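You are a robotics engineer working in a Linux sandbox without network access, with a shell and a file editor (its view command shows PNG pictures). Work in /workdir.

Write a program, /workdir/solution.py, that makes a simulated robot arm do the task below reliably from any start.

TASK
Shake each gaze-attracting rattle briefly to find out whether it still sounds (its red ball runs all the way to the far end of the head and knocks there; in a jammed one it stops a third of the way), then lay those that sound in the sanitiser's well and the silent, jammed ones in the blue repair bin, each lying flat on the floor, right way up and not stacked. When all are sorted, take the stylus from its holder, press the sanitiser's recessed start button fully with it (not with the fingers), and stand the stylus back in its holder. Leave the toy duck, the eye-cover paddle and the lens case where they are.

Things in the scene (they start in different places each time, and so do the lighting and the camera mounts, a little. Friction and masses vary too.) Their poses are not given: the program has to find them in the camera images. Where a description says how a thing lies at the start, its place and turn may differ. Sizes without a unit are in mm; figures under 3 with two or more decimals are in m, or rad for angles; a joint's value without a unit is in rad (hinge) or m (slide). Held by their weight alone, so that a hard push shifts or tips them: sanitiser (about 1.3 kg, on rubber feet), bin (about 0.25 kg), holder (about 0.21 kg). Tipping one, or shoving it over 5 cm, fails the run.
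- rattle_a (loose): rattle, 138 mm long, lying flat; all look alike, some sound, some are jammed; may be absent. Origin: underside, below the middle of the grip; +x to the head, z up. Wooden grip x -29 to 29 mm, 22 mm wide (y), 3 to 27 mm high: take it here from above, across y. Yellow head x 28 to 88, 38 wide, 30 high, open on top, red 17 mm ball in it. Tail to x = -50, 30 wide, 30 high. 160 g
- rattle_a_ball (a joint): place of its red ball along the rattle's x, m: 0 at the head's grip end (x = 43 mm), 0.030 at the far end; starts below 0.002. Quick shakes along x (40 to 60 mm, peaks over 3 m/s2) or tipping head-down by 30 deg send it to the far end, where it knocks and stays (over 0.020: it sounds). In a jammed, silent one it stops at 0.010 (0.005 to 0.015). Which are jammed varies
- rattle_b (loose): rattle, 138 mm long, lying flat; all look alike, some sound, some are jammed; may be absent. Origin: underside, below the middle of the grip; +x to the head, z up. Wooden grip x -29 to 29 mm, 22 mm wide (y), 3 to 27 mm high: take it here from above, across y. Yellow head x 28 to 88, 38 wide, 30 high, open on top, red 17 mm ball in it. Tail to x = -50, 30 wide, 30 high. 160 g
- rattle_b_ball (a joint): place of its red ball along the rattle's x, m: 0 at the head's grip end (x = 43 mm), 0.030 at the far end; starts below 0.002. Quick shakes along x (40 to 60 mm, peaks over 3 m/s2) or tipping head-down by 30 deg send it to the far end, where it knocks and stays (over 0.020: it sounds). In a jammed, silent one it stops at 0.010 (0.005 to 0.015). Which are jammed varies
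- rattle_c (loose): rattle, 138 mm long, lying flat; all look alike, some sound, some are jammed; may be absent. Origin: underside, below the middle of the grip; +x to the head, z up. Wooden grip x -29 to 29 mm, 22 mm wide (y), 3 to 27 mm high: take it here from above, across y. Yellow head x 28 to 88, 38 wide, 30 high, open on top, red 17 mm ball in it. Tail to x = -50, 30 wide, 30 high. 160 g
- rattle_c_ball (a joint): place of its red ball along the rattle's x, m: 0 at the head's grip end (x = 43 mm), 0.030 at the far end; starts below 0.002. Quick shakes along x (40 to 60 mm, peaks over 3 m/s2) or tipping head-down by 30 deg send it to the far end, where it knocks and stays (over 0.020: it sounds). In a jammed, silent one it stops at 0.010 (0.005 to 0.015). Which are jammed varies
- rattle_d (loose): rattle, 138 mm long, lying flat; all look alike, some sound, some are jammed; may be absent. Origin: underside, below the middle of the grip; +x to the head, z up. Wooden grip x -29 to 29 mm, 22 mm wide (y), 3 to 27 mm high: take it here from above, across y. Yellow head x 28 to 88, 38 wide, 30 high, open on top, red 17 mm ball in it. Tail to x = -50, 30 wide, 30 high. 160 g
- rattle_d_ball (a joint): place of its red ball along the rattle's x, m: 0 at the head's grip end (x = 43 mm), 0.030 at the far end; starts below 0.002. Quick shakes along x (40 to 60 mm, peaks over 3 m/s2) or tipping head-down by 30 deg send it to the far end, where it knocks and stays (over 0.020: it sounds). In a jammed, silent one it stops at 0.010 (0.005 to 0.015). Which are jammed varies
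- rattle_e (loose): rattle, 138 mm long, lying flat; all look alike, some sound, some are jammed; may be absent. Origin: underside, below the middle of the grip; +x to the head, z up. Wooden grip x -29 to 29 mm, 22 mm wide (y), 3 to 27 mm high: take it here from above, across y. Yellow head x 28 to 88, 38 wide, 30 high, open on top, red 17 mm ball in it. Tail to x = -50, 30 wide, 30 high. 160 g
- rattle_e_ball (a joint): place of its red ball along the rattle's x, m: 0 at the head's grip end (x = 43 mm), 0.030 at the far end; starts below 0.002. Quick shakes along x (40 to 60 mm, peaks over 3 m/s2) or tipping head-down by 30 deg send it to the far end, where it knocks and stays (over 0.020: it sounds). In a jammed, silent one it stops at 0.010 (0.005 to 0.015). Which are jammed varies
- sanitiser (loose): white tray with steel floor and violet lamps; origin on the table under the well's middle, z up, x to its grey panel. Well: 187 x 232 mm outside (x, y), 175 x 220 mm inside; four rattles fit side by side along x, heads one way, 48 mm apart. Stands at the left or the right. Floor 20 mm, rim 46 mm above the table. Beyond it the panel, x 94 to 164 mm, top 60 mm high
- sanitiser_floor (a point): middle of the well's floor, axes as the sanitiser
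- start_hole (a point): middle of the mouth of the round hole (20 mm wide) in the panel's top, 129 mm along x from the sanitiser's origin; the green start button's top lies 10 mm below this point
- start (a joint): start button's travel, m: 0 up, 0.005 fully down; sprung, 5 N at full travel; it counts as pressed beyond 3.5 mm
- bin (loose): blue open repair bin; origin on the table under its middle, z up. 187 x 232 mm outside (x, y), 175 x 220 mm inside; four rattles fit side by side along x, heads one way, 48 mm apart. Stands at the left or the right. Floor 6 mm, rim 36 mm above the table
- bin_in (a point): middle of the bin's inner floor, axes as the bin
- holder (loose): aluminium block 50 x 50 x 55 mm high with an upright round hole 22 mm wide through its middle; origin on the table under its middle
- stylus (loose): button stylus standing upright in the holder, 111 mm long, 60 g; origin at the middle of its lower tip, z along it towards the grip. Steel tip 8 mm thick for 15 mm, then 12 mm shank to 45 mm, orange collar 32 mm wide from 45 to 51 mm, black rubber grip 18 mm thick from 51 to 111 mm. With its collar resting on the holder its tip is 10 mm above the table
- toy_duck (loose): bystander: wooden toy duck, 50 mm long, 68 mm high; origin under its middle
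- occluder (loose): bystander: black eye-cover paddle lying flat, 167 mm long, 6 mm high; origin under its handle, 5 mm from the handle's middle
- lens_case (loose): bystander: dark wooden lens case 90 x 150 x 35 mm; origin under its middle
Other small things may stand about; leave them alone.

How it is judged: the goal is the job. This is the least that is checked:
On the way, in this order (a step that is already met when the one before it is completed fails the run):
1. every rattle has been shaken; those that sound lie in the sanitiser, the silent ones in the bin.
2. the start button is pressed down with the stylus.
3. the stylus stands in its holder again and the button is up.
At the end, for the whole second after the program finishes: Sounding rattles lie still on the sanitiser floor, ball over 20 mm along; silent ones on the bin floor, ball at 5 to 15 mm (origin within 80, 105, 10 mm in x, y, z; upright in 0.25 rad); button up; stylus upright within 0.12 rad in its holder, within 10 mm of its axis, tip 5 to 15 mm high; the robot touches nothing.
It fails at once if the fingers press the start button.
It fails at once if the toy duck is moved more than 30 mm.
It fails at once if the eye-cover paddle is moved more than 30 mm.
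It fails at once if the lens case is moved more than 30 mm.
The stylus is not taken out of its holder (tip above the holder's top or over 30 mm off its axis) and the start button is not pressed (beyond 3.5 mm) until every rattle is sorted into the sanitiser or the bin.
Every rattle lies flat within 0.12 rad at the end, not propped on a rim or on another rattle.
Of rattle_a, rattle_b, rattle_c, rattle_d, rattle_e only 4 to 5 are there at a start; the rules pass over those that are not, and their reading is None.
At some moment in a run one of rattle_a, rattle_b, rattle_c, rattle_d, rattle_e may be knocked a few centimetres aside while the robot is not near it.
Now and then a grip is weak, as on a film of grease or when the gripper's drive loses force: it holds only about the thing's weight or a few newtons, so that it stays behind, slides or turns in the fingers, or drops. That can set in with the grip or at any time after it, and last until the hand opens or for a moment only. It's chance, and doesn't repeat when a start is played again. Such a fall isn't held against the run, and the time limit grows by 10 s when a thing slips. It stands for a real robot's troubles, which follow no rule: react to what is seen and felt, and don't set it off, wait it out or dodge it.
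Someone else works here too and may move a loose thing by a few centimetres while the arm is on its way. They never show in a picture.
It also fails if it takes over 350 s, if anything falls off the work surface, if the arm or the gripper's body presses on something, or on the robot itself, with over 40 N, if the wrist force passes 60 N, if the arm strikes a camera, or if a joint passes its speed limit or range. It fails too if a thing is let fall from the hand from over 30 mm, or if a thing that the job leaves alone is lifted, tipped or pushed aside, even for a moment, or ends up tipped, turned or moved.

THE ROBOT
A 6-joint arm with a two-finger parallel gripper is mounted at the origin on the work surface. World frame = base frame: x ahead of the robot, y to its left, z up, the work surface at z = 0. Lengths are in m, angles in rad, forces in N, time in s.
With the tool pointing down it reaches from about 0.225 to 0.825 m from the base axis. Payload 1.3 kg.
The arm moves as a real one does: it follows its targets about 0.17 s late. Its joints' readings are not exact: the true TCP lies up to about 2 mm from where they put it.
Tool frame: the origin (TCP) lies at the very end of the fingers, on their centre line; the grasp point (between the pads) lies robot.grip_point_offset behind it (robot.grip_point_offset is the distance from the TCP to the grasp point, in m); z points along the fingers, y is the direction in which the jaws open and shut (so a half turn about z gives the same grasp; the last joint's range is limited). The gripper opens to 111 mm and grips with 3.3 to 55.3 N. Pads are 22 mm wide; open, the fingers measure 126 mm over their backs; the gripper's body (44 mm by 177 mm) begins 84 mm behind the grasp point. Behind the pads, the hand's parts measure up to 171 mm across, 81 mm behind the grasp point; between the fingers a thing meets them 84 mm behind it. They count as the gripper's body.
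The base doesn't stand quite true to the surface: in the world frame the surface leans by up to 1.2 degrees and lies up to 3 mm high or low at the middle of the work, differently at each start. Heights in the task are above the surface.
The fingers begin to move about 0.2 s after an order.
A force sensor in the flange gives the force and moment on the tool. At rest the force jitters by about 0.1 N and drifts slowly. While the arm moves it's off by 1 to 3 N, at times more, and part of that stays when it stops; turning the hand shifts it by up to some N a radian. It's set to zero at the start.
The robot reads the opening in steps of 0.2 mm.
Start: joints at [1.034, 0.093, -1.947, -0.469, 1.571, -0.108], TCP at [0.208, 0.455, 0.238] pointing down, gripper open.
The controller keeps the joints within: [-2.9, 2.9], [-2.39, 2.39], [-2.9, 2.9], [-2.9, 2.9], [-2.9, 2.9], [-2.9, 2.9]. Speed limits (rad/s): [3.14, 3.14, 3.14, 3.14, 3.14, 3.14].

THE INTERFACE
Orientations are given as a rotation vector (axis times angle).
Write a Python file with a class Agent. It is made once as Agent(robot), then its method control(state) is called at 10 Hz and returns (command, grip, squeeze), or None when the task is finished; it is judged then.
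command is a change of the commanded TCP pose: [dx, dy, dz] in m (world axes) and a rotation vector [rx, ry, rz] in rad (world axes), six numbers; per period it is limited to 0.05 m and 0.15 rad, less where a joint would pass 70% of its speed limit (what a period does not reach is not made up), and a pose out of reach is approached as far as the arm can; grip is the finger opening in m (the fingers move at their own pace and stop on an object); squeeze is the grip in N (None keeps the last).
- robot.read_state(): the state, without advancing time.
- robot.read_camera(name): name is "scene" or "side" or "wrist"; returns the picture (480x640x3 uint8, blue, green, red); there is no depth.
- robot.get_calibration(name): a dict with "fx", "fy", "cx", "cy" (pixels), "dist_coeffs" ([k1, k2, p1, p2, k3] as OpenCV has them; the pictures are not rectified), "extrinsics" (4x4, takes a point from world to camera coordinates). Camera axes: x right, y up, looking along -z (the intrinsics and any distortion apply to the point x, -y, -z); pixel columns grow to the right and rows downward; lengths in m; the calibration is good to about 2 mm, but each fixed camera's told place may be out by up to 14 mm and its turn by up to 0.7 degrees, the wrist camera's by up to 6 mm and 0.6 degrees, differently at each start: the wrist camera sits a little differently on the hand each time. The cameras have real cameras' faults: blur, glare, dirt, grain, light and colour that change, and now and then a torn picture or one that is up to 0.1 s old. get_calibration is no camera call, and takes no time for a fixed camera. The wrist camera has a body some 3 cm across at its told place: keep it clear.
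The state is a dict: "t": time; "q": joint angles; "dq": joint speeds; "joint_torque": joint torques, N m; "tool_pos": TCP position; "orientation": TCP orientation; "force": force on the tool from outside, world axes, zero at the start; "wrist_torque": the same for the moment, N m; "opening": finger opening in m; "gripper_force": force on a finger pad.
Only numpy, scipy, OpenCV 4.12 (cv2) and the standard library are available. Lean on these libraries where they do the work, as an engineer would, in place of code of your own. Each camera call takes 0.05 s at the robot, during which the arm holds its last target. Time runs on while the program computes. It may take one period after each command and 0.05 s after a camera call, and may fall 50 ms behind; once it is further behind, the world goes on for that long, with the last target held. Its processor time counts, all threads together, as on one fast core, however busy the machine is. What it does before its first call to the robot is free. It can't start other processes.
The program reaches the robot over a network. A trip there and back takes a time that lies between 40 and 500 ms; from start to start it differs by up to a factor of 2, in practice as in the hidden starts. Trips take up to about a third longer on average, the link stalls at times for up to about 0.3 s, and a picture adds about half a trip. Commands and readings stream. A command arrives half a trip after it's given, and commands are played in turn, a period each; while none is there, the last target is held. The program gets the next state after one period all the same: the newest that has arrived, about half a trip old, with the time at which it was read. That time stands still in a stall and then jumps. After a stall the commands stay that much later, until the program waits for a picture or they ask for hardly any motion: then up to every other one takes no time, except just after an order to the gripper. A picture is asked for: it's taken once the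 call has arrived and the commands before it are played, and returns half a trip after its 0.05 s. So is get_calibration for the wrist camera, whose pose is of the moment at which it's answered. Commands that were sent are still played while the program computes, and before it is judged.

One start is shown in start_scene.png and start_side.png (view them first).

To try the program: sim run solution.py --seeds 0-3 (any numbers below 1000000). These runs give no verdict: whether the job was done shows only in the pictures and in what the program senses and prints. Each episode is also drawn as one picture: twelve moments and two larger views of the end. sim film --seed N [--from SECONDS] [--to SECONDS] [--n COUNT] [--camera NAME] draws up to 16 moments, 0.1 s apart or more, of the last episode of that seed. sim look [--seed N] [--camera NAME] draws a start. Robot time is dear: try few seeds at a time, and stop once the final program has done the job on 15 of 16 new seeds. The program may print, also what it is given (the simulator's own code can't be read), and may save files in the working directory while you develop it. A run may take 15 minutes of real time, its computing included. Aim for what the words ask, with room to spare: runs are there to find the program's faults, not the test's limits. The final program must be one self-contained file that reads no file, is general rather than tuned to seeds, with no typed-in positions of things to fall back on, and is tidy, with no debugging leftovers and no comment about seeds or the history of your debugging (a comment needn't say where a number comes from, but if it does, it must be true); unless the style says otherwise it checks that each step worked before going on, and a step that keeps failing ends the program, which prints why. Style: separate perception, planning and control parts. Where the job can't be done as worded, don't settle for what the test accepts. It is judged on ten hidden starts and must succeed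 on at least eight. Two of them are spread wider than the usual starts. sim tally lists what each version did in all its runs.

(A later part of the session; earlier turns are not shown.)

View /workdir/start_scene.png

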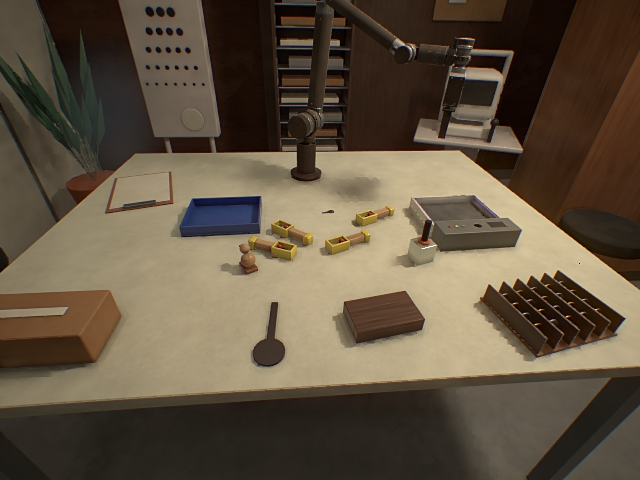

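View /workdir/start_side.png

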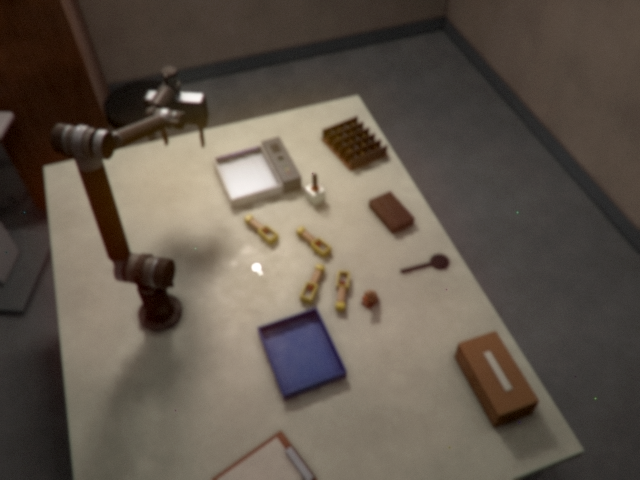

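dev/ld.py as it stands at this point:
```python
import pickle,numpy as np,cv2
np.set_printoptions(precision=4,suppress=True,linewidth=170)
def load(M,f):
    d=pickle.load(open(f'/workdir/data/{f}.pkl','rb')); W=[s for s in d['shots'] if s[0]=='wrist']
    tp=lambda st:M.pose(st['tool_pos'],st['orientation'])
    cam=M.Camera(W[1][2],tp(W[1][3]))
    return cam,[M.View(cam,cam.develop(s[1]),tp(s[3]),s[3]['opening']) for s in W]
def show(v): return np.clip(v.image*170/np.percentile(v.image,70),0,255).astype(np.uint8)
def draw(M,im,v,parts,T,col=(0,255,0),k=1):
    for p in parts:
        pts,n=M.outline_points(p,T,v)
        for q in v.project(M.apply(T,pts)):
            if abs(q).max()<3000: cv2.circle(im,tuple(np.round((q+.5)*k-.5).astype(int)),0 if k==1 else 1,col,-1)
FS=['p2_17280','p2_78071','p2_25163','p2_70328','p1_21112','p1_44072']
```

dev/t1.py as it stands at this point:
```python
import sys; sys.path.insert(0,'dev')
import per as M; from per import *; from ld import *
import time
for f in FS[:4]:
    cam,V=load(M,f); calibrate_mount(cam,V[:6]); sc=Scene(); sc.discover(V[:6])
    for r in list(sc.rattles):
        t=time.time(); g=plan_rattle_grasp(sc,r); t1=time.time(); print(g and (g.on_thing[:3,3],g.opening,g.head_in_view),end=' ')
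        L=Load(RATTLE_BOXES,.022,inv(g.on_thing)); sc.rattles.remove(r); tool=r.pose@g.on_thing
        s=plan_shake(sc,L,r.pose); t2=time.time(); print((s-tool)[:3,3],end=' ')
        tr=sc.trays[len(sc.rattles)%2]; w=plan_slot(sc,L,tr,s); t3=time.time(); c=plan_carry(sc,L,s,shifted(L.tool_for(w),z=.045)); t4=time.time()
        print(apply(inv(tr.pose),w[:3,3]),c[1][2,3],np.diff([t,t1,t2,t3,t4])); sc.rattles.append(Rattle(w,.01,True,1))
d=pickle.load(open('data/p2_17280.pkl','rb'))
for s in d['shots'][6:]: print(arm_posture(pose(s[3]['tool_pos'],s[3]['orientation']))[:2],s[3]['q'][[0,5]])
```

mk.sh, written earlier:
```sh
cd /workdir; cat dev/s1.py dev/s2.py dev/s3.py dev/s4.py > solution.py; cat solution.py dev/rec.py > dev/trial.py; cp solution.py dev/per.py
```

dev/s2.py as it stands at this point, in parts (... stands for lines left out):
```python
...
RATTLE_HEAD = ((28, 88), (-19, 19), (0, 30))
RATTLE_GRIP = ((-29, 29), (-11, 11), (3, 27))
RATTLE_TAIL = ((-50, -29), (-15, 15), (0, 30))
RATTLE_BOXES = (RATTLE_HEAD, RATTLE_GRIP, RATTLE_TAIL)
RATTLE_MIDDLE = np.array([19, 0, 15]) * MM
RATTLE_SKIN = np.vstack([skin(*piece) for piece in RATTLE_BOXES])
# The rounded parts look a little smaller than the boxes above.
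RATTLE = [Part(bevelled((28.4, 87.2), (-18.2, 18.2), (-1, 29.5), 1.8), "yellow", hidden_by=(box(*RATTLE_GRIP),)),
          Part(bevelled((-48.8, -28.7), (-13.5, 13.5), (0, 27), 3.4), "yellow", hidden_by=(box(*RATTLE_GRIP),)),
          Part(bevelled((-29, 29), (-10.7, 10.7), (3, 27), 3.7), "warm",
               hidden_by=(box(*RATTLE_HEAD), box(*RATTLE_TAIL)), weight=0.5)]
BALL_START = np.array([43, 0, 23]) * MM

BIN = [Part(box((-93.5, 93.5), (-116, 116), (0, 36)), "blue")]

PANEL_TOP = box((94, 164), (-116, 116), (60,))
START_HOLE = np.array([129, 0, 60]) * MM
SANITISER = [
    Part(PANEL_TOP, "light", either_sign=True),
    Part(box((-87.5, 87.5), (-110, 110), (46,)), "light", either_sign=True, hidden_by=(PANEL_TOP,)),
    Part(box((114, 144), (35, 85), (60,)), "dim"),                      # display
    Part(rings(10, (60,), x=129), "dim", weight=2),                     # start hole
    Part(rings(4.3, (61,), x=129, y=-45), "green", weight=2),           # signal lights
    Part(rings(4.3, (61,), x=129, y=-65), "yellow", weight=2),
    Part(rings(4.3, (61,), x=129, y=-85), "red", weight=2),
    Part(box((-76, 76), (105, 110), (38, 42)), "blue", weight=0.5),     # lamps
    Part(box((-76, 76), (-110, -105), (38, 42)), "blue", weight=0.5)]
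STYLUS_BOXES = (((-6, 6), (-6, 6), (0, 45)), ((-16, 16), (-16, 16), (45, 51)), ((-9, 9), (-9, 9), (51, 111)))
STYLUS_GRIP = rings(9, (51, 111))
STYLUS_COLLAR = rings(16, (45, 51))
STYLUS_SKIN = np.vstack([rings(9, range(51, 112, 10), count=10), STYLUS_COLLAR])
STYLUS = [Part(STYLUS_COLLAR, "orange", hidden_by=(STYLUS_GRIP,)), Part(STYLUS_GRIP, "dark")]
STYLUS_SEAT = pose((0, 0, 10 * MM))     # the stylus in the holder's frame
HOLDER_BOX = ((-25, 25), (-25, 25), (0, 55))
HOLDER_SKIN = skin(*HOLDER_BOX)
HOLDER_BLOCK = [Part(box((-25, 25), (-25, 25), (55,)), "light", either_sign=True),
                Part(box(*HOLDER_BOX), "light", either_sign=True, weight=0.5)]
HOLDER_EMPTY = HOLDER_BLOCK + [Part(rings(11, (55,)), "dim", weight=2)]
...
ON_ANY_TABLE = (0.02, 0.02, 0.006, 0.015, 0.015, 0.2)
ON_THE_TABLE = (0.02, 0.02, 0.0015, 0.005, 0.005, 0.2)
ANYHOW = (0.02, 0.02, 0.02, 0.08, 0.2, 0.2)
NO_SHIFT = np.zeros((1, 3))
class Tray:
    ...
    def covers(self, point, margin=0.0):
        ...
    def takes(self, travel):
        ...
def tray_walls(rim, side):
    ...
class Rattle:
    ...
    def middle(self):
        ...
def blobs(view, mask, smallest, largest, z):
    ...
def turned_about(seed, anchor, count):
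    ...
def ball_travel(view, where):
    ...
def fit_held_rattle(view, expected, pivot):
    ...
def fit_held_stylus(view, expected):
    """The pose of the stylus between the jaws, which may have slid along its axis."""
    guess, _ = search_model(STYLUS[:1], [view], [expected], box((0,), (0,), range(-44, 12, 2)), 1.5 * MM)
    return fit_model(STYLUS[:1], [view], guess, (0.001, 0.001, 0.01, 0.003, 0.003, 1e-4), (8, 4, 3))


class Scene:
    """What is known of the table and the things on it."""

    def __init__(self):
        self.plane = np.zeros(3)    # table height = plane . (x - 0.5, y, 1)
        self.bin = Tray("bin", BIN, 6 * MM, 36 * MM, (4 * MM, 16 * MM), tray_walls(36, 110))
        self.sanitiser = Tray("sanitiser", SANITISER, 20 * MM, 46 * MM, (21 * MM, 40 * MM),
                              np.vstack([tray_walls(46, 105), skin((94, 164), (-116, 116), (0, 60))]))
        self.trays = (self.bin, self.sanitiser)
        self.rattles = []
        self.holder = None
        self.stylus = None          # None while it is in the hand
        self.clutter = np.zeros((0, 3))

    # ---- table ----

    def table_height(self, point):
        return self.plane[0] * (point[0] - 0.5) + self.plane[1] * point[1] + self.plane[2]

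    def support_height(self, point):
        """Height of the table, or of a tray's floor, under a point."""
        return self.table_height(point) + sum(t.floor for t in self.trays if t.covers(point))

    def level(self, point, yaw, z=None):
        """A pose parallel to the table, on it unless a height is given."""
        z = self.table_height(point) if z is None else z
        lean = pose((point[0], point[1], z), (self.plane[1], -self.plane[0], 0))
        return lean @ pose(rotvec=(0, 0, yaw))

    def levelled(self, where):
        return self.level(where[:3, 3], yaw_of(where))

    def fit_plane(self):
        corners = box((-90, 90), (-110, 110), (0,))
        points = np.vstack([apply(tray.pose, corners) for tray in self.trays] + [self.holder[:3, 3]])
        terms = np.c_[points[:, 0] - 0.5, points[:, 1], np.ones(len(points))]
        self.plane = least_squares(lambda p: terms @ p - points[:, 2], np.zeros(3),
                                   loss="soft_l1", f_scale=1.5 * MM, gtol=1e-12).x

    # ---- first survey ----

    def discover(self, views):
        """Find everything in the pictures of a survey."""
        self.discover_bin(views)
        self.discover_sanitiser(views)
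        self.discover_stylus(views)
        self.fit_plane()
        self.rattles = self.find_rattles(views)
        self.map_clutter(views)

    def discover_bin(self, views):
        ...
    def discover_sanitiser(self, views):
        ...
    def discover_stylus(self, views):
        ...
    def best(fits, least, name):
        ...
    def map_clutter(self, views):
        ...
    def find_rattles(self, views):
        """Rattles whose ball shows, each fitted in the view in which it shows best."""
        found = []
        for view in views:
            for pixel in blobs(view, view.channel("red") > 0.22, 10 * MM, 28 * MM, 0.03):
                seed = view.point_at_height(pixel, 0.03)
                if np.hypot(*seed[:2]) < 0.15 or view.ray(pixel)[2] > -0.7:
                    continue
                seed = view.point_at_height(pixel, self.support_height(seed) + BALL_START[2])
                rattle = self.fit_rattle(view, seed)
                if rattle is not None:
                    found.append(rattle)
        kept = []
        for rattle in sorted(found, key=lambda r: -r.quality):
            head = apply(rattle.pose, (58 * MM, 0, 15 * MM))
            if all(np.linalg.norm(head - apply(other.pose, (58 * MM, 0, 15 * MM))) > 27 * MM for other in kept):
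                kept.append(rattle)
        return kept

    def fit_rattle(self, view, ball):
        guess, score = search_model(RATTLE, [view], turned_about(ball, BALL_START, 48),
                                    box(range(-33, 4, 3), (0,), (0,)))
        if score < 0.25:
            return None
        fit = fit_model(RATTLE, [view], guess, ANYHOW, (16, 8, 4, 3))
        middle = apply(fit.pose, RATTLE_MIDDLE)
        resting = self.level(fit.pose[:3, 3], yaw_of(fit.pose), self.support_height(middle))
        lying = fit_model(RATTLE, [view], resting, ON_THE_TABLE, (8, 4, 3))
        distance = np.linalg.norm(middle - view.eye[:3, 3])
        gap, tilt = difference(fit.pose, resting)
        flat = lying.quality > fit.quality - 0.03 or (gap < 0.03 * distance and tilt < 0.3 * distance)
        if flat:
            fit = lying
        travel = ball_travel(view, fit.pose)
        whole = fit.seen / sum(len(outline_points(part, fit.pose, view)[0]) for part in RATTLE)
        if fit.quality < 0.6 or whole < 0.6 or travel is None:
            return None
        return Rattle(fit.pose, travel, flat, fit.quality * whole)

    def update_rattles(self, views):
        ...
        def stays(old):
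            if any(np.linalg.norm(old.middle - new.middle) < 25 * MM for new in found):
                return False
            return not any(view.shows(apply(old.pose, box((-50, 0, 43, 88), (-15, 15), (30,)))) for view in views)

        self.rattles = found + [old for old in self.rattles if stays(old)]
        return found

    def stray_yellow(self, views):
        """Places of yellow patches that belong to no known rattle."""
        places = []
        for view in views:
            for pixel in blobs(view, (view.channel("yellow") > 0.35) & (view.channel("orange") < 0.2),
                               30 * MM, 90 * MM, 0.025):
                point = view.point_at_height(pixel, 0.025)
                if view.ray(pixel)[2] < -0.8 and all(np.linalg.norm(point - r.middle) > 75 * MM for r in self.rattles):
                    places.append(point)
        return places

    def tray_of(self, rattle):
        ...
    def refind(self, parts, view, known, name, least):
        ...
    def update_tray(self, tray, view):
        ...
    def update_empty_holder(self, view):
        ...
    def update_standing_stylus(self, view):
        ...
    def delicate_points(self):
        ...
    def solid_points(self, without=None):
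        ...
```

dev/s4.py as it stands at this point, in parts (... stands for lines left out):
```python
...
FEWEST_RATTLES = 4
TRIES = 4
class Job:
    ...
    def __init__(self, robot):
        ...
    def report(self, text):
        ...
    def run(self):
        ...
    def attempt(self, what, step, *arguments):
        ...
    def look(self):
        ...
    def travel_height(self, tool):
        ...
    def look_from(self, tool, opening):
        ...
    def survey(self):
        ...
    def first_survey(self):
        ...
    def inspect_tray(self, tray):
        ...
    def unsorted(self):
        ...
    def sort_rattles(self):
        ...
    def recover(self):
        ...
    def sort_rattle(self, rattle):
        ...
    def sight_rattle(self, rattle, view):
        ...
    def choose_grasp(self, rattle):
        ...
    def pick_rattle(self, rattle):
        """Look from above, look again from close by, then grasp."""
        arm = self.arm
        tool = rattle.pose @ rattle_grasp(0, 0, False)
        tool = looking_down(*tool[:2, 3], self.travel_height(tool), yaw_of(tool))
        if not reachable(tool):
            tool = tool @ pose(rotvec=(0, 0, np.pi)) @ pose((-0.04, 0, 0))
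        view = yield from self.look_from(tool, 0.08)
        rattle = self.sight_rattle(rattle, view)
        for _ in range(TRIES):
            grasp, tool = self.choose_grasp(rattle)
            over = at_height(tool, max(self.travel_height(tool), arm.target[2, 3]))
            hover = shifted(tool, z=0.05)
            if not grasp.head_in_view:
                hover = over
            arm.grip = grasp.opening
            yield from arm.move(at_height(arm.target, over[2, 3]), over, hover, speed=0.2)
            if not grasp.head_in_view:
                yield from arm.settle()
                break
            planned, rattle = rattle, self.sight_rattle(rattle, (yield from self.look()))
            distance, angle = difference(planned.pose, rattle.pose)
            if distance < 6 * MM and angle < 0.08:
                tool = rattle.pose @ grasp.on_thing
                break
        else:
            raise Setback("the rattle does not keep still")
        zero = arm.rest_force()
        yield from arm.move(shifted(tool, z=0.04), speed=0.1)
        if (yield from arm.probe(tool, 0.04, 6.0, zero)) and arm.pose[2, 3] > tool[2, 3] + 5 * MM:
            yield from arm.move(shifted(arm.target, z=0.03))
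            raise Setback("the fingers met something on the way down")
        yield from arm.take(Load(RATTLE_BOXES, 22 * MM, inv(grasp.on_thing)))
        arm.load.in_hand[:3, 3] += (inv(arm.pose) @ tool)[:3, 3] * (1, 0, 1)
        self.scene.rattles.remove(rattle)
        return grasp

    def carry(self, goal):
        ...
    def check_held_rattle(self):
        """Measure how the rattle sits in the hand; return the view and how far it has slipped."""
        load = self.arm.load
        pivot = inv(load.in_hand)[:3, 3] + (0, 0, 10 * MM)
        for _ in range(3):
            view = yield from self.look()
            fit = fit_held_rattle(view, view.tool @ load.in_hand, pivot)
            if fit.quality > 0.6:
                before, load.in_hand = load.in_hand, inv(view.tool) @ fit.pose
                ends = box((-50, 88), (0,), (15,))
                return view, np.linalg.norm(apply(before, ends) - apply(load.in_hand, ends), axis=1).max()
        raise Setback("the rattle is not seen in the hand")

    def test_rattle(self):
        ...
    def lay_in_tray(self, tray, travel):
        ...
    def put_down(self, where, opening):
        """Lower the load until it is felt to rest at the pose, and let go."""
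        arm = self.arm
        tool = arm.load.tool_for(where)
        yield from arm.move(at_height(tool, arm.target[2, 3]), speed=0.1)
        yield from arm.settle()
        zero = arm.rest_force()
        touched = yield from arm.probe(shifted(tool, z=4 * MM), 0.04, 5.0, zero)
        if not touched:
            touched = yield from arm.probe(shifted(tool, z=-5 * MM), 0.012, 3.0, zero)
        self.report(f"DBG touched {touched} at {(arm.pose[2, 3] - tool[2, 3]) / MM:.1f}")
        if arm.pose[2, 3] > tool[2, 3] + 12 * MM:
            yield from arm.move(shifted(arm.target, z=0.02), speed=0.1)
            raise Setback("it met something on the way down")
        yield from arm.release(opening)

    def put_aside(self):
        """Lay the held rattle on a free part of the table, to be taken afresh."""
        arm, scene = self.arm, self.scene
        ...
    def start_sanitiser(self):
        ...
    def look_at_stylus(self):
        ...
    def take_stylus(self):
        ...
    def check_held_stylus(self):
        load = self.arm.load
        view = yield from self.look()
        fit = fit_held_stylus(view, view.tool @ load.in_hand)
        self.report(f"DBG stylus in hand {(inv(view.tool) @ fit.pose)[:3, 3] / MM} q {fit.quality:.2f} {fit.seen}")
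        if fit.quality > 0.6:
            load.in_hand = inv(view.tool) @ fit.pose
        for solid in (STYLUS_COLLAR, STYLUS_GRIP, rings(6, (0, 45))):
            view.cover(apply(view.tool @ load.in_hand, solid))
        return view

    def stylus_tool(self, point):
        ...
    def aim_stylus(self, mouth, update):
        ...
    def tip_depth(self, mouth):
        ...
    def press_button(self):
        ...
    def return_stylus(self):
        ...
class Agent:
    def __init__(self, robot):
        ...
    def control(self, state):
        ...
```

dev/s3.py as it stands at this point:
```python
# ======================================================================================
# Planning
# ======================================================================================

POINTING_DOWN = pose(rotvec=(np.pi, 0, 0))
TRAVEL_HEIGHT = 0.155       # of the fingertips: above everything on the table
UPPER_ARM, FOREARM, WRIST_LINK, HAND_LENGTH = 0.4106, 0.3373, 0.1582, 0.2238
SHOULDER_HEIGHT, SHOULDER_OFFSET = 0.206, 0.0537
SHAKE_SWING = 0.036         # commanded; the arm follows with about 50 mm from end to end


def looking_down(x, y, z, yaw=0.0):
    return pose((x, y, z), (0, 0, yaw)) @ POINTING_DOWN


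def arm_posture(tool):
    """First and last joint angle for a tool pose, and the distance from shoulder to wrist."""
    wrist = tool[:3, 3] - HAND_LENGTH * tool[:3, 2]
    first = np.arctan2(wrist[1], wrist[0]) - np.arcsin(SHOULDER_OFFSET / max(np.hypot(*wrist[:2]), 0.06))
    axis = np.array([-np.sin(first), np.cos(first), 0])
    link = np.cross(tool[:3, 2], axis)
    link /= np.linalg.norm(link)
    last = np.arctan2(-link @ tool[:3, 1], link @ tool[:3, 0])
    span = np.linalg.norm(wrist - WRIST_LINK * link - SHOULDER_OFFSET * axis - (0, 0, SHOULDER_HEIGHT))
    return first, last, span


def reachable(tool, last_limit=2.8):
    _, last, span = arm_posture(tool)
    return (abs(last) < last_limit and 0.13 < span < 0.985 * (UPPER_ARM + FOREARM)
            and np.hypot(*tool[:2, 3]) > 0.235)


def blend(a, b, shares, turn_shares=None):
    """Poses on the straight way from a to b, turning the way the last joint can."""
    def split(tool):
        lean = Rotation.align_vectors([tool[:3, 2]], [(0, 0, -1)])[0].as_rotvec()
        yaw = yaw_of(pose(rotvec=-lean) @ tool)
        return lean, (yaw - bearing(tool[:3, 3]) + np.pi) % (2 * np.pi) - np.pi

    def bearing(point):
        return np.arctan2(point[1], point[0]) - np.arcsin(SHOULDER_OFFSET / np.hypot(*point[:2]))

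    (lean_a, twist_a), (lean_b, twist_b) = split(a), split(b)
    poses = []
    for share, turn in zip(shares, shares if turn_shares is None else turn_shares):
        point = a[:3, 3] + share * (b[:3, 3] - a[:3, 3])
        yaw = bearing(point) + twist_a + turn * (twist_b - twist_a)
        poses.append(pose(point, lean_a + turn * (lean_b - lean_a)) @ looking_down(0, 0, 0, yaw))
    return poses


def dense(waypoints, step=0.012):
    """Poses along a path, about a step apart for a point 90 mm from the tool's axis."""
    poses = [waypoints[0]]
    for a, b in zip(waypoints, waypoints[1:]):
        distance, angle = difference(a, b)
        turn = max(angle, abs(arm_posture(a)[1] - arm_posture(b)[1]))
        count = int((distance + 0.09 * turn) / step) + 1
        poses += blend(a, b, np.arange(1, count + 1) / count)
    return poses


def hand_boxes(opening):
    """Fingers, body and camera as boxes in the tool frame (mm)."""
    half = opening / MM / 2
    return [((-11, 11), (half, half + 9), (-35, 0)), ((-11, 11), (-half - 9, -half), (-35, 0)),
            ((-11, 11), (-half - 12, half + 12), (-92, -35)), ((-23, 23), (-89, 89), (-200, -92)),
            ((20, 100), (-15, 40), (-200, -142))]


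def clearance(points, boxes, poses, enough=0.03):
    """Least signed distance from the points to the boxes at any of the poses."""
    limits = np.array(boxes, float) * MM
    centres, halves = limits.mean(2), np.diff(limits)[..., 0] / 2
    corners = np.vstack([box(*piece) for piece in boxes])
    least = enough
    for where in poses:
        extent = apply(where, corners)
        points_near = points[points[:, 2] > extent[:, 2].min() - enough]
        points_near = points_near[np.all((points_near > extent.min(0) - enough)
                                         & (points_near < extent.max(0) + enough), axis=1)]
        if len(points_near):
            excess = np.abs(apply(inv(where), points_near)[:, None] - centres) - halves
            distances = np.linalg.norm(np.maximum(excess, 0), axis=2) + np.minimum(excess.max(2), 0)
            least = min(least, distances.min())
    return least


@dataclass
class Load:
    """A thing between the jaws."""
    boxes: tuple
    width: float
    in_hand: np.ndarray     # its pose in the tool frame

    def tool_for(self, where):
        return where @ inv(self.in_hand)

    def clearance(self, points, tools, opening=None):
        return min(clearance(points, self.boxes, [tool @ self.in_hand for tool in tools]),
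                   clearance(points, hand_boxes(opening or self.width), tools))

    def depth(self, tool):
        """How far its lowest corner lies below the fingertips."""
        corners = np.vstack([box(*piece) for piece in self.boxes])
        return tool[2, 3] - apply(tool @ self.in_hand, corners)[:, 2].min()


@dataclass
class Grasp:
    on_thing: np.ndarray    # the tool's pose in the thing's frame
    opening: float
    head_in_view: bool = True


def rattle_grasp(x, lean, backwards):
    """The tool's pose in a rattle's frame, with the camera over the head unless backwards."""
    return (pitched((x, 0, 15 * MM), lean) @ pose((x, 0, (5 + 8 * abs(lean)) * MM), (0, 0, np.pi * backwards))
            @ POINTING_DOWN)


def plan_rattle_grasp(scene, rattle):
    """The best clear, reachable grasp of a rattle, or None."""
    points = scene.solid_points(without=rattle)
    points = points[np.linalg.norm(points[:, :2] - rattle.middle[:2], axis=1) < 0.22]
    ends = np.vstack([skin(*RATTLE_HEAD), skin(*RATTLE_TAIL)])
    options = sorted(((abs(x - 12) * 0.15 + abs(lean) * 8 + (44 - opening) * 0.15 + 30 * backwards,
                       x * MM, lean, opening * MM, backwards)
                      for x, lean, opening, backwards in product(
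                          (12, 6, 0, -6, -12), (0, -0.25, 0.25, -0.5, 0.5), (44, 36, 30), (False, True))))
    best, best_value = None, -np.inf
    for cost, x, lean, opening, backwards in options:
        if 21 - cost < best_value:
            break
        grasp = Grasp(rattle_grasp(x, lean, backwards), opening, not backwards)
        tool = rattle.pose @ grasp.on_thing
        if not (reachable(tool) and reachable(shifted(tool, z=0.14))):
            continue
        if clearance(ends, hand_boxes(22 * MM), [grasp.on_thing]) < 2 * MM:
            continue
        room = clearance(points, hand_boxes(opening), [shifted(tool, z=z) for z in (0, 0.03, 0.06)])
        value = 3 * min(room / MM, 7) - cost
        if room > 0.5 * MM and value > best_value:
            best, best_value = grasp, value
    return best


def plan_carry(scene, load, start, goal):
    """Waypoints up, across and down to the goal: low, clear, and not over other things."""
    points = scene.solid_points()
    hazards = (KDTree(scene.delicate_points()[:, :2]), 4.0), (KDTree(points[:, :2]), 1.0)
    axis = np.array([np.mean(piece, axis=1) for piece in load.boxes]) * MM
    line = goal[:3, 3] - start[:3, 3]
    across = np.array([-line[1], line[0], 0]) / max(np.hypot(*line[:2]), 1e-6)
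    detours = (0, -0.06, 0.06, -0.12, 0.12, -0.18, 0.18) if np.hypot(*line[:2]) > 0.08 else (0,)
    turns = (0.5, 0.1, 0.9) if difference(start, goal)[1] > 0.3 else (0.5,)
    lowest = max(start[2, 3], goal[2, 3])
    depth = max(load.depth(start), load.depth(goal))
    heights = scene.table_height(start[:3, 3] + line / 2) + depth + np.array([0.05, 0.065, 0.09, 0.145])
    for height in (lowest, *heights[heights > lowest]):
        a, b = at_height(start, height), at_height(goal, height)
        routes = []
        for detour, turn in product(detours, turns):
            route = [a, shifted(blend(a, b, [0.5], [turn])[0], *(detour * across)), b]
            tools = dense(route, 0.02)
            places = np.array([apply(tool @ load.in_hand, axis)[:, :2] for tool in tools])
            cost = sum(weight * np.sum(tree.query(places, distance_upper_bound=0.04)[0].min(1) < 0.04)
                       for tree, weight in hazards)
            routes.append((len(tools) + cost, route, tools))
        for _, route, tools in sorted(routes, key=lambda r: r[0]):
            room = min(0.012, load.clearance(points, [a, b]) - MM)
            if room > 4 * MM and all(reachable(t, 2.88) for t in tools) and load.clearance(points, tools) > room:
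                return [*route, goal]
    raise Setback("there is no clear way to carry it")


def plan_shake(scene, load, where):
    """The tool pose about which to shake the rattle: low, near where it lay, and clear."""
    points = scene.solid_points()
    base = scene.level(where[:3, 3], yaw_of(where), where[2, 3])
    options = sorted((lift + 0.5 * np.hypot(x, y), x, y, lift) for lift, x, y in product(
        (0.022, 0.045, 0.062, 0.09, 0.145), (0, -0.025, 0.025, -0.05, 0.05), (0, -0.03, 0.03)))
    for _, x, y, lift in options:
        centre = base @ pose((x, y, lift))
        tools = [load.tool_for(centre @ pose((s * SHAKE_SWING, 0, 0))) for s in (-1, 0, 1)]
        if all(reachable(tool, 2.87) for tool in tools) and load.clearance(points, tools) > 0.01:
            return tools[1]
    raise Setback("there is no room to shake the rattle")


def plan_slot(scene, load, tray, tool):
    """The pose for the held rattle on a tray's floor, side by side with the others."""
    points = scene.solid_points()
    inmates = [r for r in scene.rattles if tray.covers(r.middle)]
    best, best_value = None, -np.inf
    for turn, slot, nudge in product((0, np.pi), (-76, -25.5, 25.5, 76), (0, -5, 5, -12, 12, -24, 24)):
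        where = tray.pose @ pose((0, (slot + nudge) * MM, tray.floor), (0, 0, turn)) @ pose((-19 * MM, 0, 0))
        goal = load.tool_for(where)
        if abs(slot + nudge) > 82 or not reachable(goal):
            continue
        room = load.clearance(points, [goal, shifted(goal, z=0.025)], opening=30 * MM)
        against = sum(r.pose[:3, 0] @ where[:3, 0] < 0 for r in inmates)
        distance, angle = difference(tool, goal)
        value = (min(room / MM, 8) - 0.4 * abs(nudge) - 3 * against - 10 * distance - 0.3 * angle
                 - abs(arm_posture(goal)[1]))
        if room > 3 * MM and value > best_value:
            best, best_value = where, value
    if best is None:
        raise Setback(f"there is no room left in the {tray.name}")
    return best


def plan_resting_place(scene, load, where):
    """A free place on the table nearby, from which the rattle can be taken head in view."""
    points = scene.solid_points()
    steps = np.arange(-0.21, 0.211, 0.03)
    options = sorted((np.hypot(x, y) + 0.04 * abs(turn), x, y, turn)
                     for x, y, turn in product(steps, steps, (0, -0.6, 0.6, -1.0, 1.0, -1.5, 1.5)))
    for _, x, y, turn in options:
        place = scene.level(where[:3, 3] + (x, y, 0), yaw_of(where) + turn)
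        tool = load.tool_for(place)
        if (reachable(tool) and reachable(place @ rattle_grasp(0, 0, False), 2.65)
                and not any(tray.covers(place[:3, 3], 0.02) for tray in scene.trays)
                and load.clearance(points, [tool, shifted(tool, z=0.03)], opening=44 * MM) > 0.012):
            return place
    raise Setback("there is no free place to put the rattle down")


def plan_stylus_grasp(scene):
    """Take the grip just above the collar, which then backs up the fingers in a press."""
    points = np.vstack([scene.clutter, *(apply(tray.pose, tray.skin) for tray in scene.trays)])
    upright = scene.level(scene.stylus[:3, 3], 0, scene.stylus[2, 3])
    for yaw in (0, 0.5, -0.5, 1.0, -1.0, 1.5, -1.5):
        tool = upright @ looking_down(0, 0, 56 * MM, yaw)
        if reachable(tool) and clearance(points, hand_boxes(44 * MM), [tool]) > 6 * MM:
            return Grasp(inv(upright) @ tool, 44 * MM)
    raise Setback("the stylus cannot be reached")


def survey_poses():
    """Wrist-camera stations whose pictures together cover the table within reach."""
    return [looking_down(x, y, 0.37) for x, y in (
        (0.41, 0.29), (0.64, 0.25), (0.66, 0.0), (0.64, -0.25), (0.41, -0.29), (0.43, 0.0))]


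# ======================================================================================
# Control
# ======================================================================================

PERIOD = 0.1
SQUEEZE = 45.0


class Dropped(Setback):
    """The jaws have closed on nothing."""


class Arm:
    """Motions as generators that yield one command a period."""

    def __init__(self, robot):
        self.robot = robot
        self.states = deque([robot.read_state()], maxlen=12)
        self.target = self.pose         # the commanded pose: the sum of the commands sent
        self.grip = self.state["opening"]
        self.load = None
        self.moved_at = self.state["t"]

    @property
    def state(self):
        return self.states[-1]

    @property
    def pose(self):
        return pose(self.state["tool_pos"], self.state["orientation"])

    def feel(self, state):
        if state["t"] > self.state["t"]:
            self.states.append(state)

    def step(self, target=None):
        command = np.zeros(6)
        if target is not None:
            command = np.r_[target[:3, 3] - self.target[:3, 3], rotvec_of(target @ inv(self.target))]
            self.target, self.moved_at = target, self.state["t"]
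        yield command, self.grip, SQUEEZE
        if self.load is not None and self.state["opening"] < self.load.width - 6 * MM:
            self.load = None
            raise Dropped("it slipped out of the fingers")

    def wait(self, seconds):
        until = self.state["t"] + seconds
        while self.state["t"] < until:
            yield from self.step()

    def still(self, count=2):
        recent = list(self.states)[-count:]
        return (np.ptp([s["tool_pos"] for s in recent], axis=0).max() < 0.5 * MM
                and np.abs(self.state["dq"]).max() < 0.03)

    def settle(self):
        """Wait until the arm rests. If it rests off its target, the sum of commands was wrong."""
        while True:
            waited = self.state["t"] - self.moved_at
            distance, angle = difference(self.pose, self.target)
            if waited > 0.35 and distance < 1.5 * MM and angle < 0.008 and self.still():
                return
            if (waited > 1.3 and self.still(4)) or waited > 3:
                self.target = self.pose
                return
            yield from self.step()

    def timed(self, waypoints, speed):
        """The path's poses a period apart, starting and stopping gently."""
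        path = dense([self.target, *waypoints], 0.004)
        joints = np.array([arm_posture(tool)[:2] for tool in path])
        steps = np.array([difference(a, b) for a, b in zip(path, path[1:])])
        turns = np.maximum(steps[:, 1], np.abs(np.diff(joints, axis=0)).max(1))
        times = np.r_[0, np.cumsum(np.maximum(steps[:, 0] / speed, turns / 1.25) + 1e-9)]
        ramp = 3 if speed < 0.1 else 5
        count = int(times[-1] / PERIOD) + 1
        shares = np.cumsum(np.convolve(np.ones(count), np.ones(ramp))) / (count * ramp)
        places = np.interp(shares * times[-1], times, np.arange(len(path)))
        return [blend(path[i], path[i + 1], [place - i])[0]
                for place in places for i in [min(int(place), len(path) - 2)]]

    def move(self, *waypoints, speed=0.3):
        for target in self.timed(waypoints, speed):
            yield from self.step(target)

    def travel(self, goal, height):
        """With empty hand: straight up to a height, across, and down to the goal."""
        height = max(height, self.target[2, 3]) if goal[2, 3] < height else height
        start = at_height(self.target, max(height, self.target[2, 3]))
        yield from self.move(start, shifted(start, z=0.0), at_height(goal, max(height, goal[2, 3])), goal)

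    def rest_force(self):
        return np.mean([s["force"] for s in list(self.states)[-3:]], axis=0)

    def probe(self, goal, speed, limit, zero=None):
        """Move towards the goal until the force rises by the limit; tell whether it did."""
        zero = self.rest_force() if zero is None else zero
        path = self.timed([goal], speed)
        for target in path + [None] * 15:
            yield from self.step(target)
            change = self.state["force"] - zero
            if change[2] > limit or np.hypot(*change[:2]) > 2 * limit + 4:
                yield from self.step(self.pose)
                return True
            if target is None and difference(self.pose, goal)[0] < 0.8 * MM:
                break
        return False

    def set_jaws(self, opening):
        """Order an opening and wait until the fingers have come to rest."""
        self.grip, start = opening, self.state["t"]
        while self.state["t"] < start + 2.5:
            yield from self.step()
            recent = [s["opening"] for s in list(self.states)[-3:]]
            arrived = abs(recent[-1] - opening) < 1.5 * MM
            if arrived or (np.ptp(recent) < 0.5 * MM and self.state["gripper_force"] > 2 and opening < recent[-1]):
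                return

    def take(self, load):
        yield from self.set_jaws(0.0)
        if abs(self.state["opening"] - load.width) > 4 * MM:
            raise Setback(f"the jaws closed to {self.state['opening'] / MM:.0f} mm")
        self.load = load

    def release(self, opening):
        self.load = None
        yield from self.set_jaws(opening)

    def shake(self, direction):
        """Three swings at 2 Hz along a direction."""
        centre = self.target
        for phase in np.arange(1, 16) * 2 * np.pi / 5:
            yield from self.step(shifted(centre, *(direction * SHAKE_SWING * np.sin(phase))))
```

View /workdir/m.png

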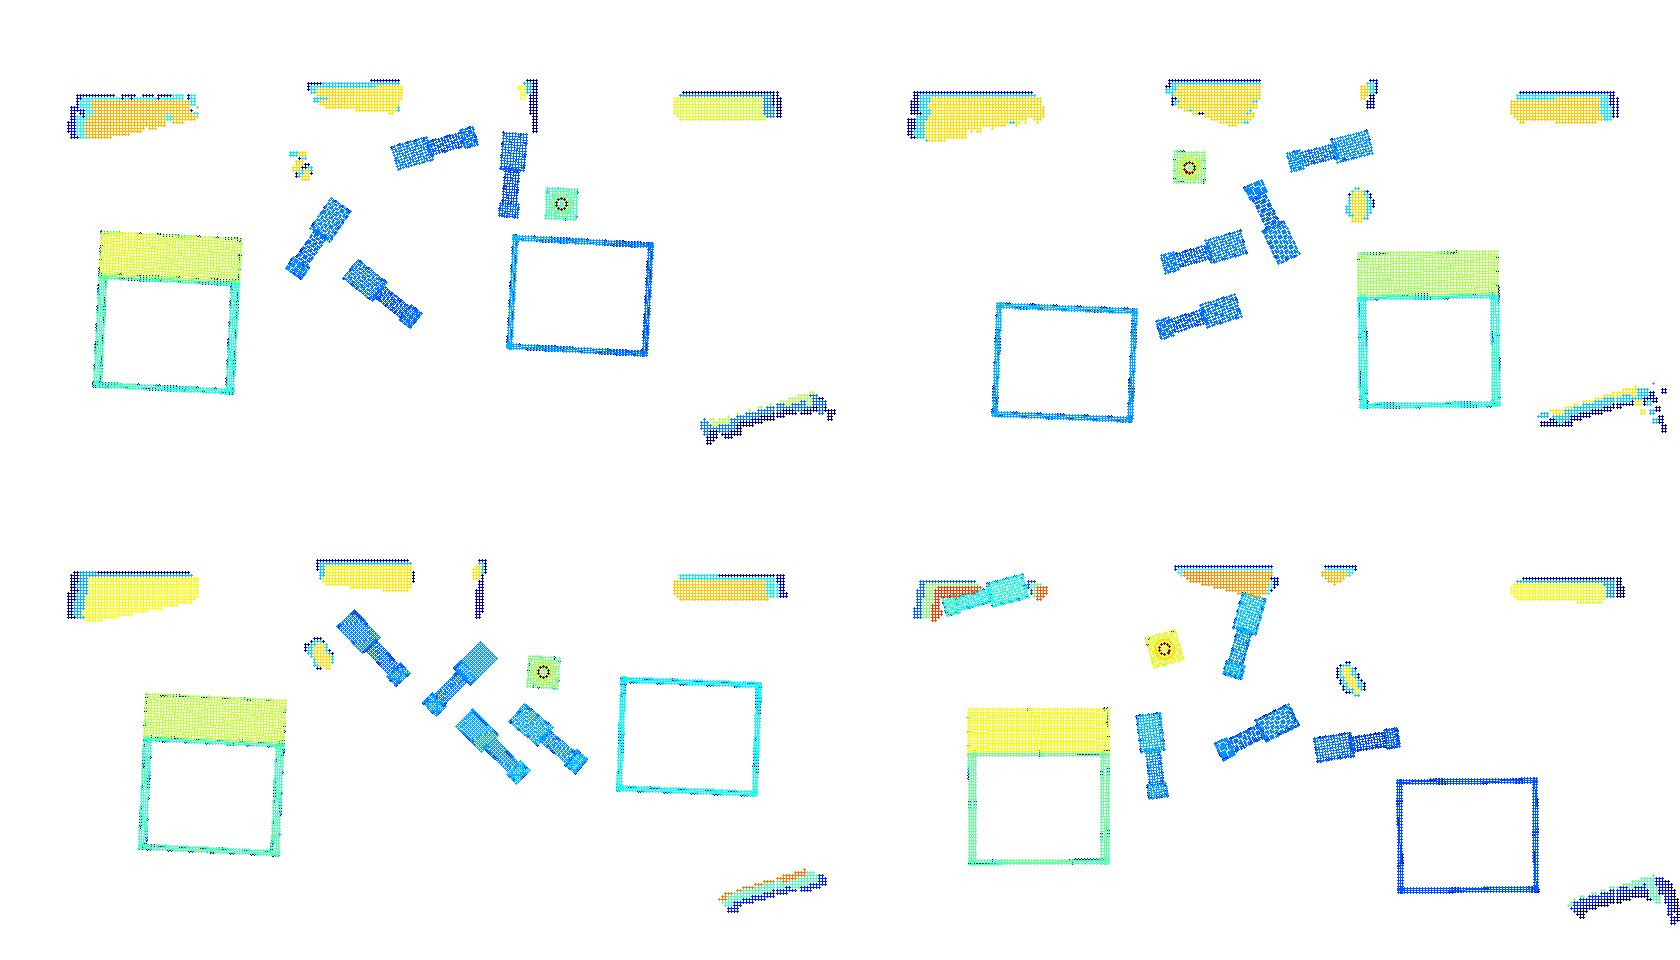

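```bash
cd /workdir; cat > dev/a10.py <<'E'
import sys; sys.path.insert(0,'dev')
import per as M; from per import *; from ld import *
np.set_printoptions(precision=1)
mounts=pickle.load(open('data/mounts2.pkl','rb'))
LO=(0.02,0.02,0.02,.015,.015,.2)
def tri(V,T):
    A=[];B=[]
    for v in V:
        for b in blobs(v,v.channel('red')>.22,.014,.023,.02):
            if np.linalg.norm(v.project(apply(T,BALL_START))-b)<10 and v.ray(b)[2]<-.8:
                d=v.ray(b);P=np.eye(3)-np.outer(d,d);A.append(P);B.append(P@v.eye[:3,3])
    return (np.linalg.lstsq(sum(A),sum(B))[0][2]-.023)*1e3 if len(A)>1 else np.nan
for f in FS[:4]:
    cam,V=load(M,f); calibrate_mount(cam,V[:6]); [v.update_mount() for v in V]; S=V[:6]; sc=Scene(); sc.discover(S); print(f)
    c2,V2=load(M,f); c2.mount=mounts[f]; [v.update_mount() for v in V2]
    for n,P,T,dz in [('bin',BIN,sc.bin.pose,0),('san',SANITISER,sc.sanitiser.pose,0),('sty',STYLUS,sc.stylus,10)]+[('rat',RATTLE,r.pose,0) for r in sc.rattles]:
        z=lambda vs:fit_model(P,vs,T,LO)
        print(n,T[:2,3]*1e3,'survey %.1f'%(z(S).pose[2,3]*1e3-dz),'all,refmount %.1f'%(z(V2).pose[2,3]*1e3-dz),'ball %.1f ref %.1f'%(tri(S,T),tri(V2,T)) if n=='rat' else '','close',np.array([g.pose[2,3]*1e3-dz for g in [z([v]) for v in V[6:]] if g.seen>80 and g.quality>.7]))
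E
python3 dev/a10.py
```

```text
p2_17280
bin [ 457.1 -266.5] survey -8.2 all,refmount -10.6  close [-13.1 -10. ]
san [393.7 423. ] survey -1.4 all,refmount -2.6  close [-0.7]
sty [ 610.2 -235.9] survey -11.1 all,refmount -11.9  close [-25.1]
rat [535.8 182.3] survey -1.6 all,refmount -3.6 ball -2.5 ref -2.8 close [-1.   2.5 -1.6]
rat [446.6  46.2] survey -8.0 all,refmount -6.0 ball -1.3 ref -2.2 close [-3.9 -3.8]
rat [ 639.1 -151.2] survey -10.2 all,refmount -7.9 ball -10.3 ref -6.4 close [-6.2 -4.5]
rat [710.2 -43.1] survey -1.1 all,refmount -5.4 ball 1.9 ref -3.5 close [-4.8 -4.3]
p2_78071
bin [346.  325.6] survey -6.4 all,refmount -7.3  close []
san [ 365.3 -282.2] survey -4.4 all,refmount -9.3  close [-7.1]
sty [671.3 117.6] survey -3.2 all,refmount -3.7  close []
rat [414.6 120.7] survey -10.3 all,refmount -8.0 ball -6.8 ref -6.8 close [-4.5 -6.3]
rat [522.8 112.7] survey -7.2 all,refmount -3.8 ball -4.3 ref -5.0 close [ -7.  -14.2  -2.3]
rat [598.1 -10.1] survey -9.1 all,refmount -9.0 ball -1.8 ref -2.2 close []
rat [691.5 -97.6] survey -1.2 all,refmount -3.9 ball -1.7 ref -2.1 close [-6.  -6.5]
p2_25163
bin [ 521.9 -448.4] survey 3.3 all,refmount 4.0  close [0.5]
san [423.5 347.9] survey -0.6 all,refmount -2.0  close [0.3]
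sty [ 629.4 -205.9] survey -3.5 all,refmount -1.1  close [-10.7]
rat [ 505.  -229.9] survey -1.5 all,refmount -0.4 ball 0.6 ref 1.1 close [ 1.9 -6.7  5.9  6.9]
rat [603.2 -51.7] survey -4.3 all,refmount -3.6 ball -0.1 ref -0.2 close [-2.3 -0.9]
rat [654.1  62.9] survey -5.1 all,refmount -1.9 ball -0.4 ref 0.7 close [-2.3  0.3]
rat [ 490.5 -136.3] survey -2.5 all,refmount -0.4 ball 1.4 ref 0.3 close [4.3 7.3 5.6]
p2_70328
bin [ 357.1 -346.4] survey -15.7 all,refmount -13.8  close []
san [403.9 368.8] survey 2.5 all,refmount 1.1  close []
sty [668.5 159. ] survey 8.4 all,refmount 0.4  close []
rat [471.5 175.7] survey -2.5 all,refmount -3.2 ball 3.6 ref 0.1 close [ 2.5 -2.3  4.1]
rat [519.5  23.3] survey -5.5 all,refmount -2.5 ball -1.2 ref -2.4 close [ 3.3 -0.6  4.4]
rat [671.7  33.3] survey -4.9 all,refmount -3.4 ball -3.4 ref -3.5 close [1.5]
rat [ 513.7 -180.6] survey -17.1 all,refmount -8.2 ball -14.4 ref -9.1 close [-11.3  -3.9  -5.2  -3.8]
rat [751.4 476.9] survey 12.5 all,refmount 11.9 ball nan ref nan close []
```

```bash
cd /workdir; python3 - <<'E'
s=open('dev/s2.py').read()
a=s.index("    def fit_plane");b=s.index("    # ---- first survey")
s=s[:a]+'''    def note_heights(self, points, doubt):
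        """Add measured points of the table's surface and fit its plane to all so far."""
        self.heights += [(*point, doubt) for point in points]
        x, y, z, doubts = np.array(self.heights).T
        self.plane = least_squares(
            lambda p: np.r_[(p[0] * (x - 0.5) + p[1] * y + p[2] - z) / doubts, p / (0.012, 0.012, 0.006)],
            np.zeros(3), loss="soft_l1").x

'''+s[b:]
s=s.replace('''        self.fit_plane()
        self.rattles = self.find_rattles(views)
''','''        self.heights = []
        for tray in self.trays:
            self.note_heights(apply(tray.pose, box((-90, 90), (-110, 110), (0,))), 6 * MM)
        self.note_heights([self.holder[:3, 3]], 5 * MM)
        self.rattles = self.find_rattles(views)
        for rattle in self.rattles:
            self.note_heights([fit_model(RATTLE, views, rattle.pose, ON_ANY_TABLE).pose[:3, 3]], 4 * MM)
''')
s=s.replace('''        self.bin = Tray(''','''        self.heights = []
        self.bin = Tray(''')
s=s.replace('''        gap, tilt = difference(fit.pose, resting)
        flat = lying.quality > fit.quality - 0.03 or (gap < 0.03 * distance and tilt < 0.3 * distance)
''','''        offset = inv(resting) @ fit.pose
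        roll, pitch, _ = np.abs(rotvec_of(offset))
        flat = (lying.quality > fit.quality - 0.03
                or (abs(offset[2, 3]) < 0.05 * distance and pitch < 0.11 and roll < 0.18))
''')
s=s.replace('''        if fit.quality < 0.6 or whole < 0.6 or travel is None:
''','''        yellow, free = view.sample("yellow", view.project(apply(fit.pose, RATTLE_RIM))[None])
        if fit.quality < 0.6 or whole < 0.6 or travel is None or np.mean((yellow > 0.2) | ~free) < 0.8:
''')
s=s.replace("BALL_START = ","RATTLE_RIM = np.vstack([box(range(32, 85, 6), (-15, 15), (29,)), box((-42, -36), (-6, 0, 6), (27,))])\nBALL_START = ",1)
s=s.replace("if np.hypot(*seed[:2]) < 0.15 or","if not 0.15 < np.hypot(*seed[:2]) < 0.88 or")
s=s.replace('''    def stray_yellow''','''    def gauge_table(self, rattle, view):
        """A rattle lying flat, seen from close by, tells the table's height under it."""
        fit = fit_model(RATTLE, [view], rattle.pose, ON_ANY_TABLE, (6, 3))
        point = fit.pose[:3, 3]
        if rattle.flat and fit.quality > 0.8 and not any(tray.covers(point) for tray in self.trays):
            self.note_heights([point], 2 * MM)

    def stray_yellow''')
open('dev/s2.py','w').write(s)
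s=open('dev/s4.py').read()
s=s.replace('''            planned, rattle = rattle, self.sight_rattle(rattle, (yield from self.look()))
''','''            view = yield from self.look()
            planned, rattle = rattle, self.sight_rattle(rattle, view)
            self.scene.gauge_table(rattle, view)
            self.report(f"DBG hover {rattle.pose[:3,3]/MM} {rattle.flat} {rattle.quality:.2f} {self.scene.heights[-1][2]/MM:.1f} {self.scene.plane/MM} {grasp.on_thing[:3,3]/MM} {grasp.opening}")
''')
s=s.replace('''        yield from arm.release(opening)
''','''        yield from arm.release(opening)
        if touched:
            rest = arm.pose[2, 3] - tool[2, 3] + self.scene.table_height(where[:3, 3])
            self.scene.note_heights([(*where[:2, 3], rest)], 1.5 * MM)
''')
open('dev/s4.py','w').write(s)
s=open('dev/s3.py').read()
s=s.replace("(5 + 8 * abs(lean))","(5.5 + 8 * abs(lean))")
a=s.index("    def travel(self");b=s.index("    def rest_force")
s=s[:a]+s[b:]
open('dev/s3.py','w').write(s)
E
sh dev/mk.sh; python3 dev/t1.py | tail -7; time sim run dev/trial.py --seeds 4
```

```text
(array([0.012 , 0.    , 0.0055]), 0.044, True) [-0.0001 -0.0005  0.022 ] [-0.019  0.076  0.02 ] 0.07318806858417023 [0.0019 0.0037 0.2203 0.1296]
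(np.float64(-0.6553458530800784), np.float64(-0.6553958087964628)) [-0.6553 -0.6554]
(np.float64(-0.31067120571255613), np.float64(-1.9110485368164407)) [-0.3107 -1.9111]
(np.float64(-0.12697464263967942), np.float64(-0.11280721331013696)) [-0.127  -0.1128]
(np.float64(-0.09125749426661325), np.float64(-0.08754426942159481)) [-0.0913 -0.0875]
(np.float64(0.09819717303686415), np.float64(1.698435386966626)) [0.0982 1.6984]
(np.float64(0.48161996044675826), np.float64(0.4816028819064282)) [0.4816 0.4816]
seed 4: ran (162.97 s, 8.55 s of it while the program computed)
  peaks (forces smoothed over 0.04 s; joint_speed as a share of its limit): {'wrist_N': 11.4, 'joint_speed': 0.41}
  printed:
    tag 25163
      12.2 s  found 4 rattles
      18.8 s  DBG hover [ 491.12 -136.87    1.82] True 0.89 3.2 [-8.57 -3.97 -0.09] [12.   0.   5.5] 0.044
      25.7 s  DBG slip 0.7 travel 0.0105
      28.2 s  DBG slip 0.5 travel 0.0105
      28.2 s  ball at 10 mm: this one goes into the bin
      30.9 s  DBG slip 1.3 slot moved (np.float64(0.0026648898977867986), np.float64(0.00853486633534027))
      34.8 s  DBG touched True at 2.1
      42.0 s  DBG hover [ 505.62 -231.56    2.39] True 0.95 3.5 [-8.34 -3.29  0.14] [12.   0.   5.5] 0.044
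      48.6 s  DBG slip 0.8 travel 0.0305
      48.6 s  ball at 30 mm: this one goes into the sanitiser
      52.9 s  DBG slip 3.5 slot moved (np.float64(0.0032458508941908084), np.float64(0.003954561599577535))
      56.9 s  DBG touched True at 5.0
      64.1 s  DBG hover [654.75  62.66  -0.14] True 0.95 0.7 [-7.54 -0.23  1.26] [12.   0.   5.5] 0.044
      71.6 s  DBG slip 1.5 travel 0.0305
      71.6 s  ball at 30 mm: this one goes into the sanitiser
      77.2 s  DBG slip 2.5 slot moved (np.float64(0.0005120299269875033), np.float64(0.008383862544161097))
      81.2 s  DBG touched True at 5.6
      88.1 s  DBG hover [604.47 -51.4    1.17] True 0.99 1.8 [-7.87  1.16  1.77] [12.   0.   5.5] 0.044
      95.4 s  DBG slip 0.8 travel 0.01
      99.0 s  DBG slip 0.9 travel 0.0105
      99.0 s  ball at 10 mm: this one goes into the bin
     103.3 s  DBG slip 1.5 slot moved (np.float64(0.001305321391265132), np.float64(0.005854697534241598))
     106.8 s  DBG touched True at 1.4
     129.1 s  all 4 rattles are sorted
     136.8 s  DBG stylus in hand [-0.03 -0.17 52.71] q 1.00 16
     138.6 s  DBG stylus in hand [-0.11 -0.24 52.89] q 1.00 16
     142.4 s  DBG stylus in hand [-0.13 -0.18 56.18] q 1.00 18
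     142.4 s  DBG aim [ 2.28  0.03 -0.16]
     148.8 s  start button pressed, tip 15.5 mm down
     153.2 s  DBG stylus in hand [-0.19 -0.25 54.11] q 1.00 17
     153.2 s  DBG aim [ 0.   -0.27  1.21]
     158.1 s  DBG touched True at 2.2
     160.6 s  DBG [-1.45 -2.57  9.82]
     161.6 s  done
seed 4 drawn, picture: /workdir/pics/film_8_4.png
1 run

real	2m40.064s
user	0m0.034s
sys	0m0.004s
```

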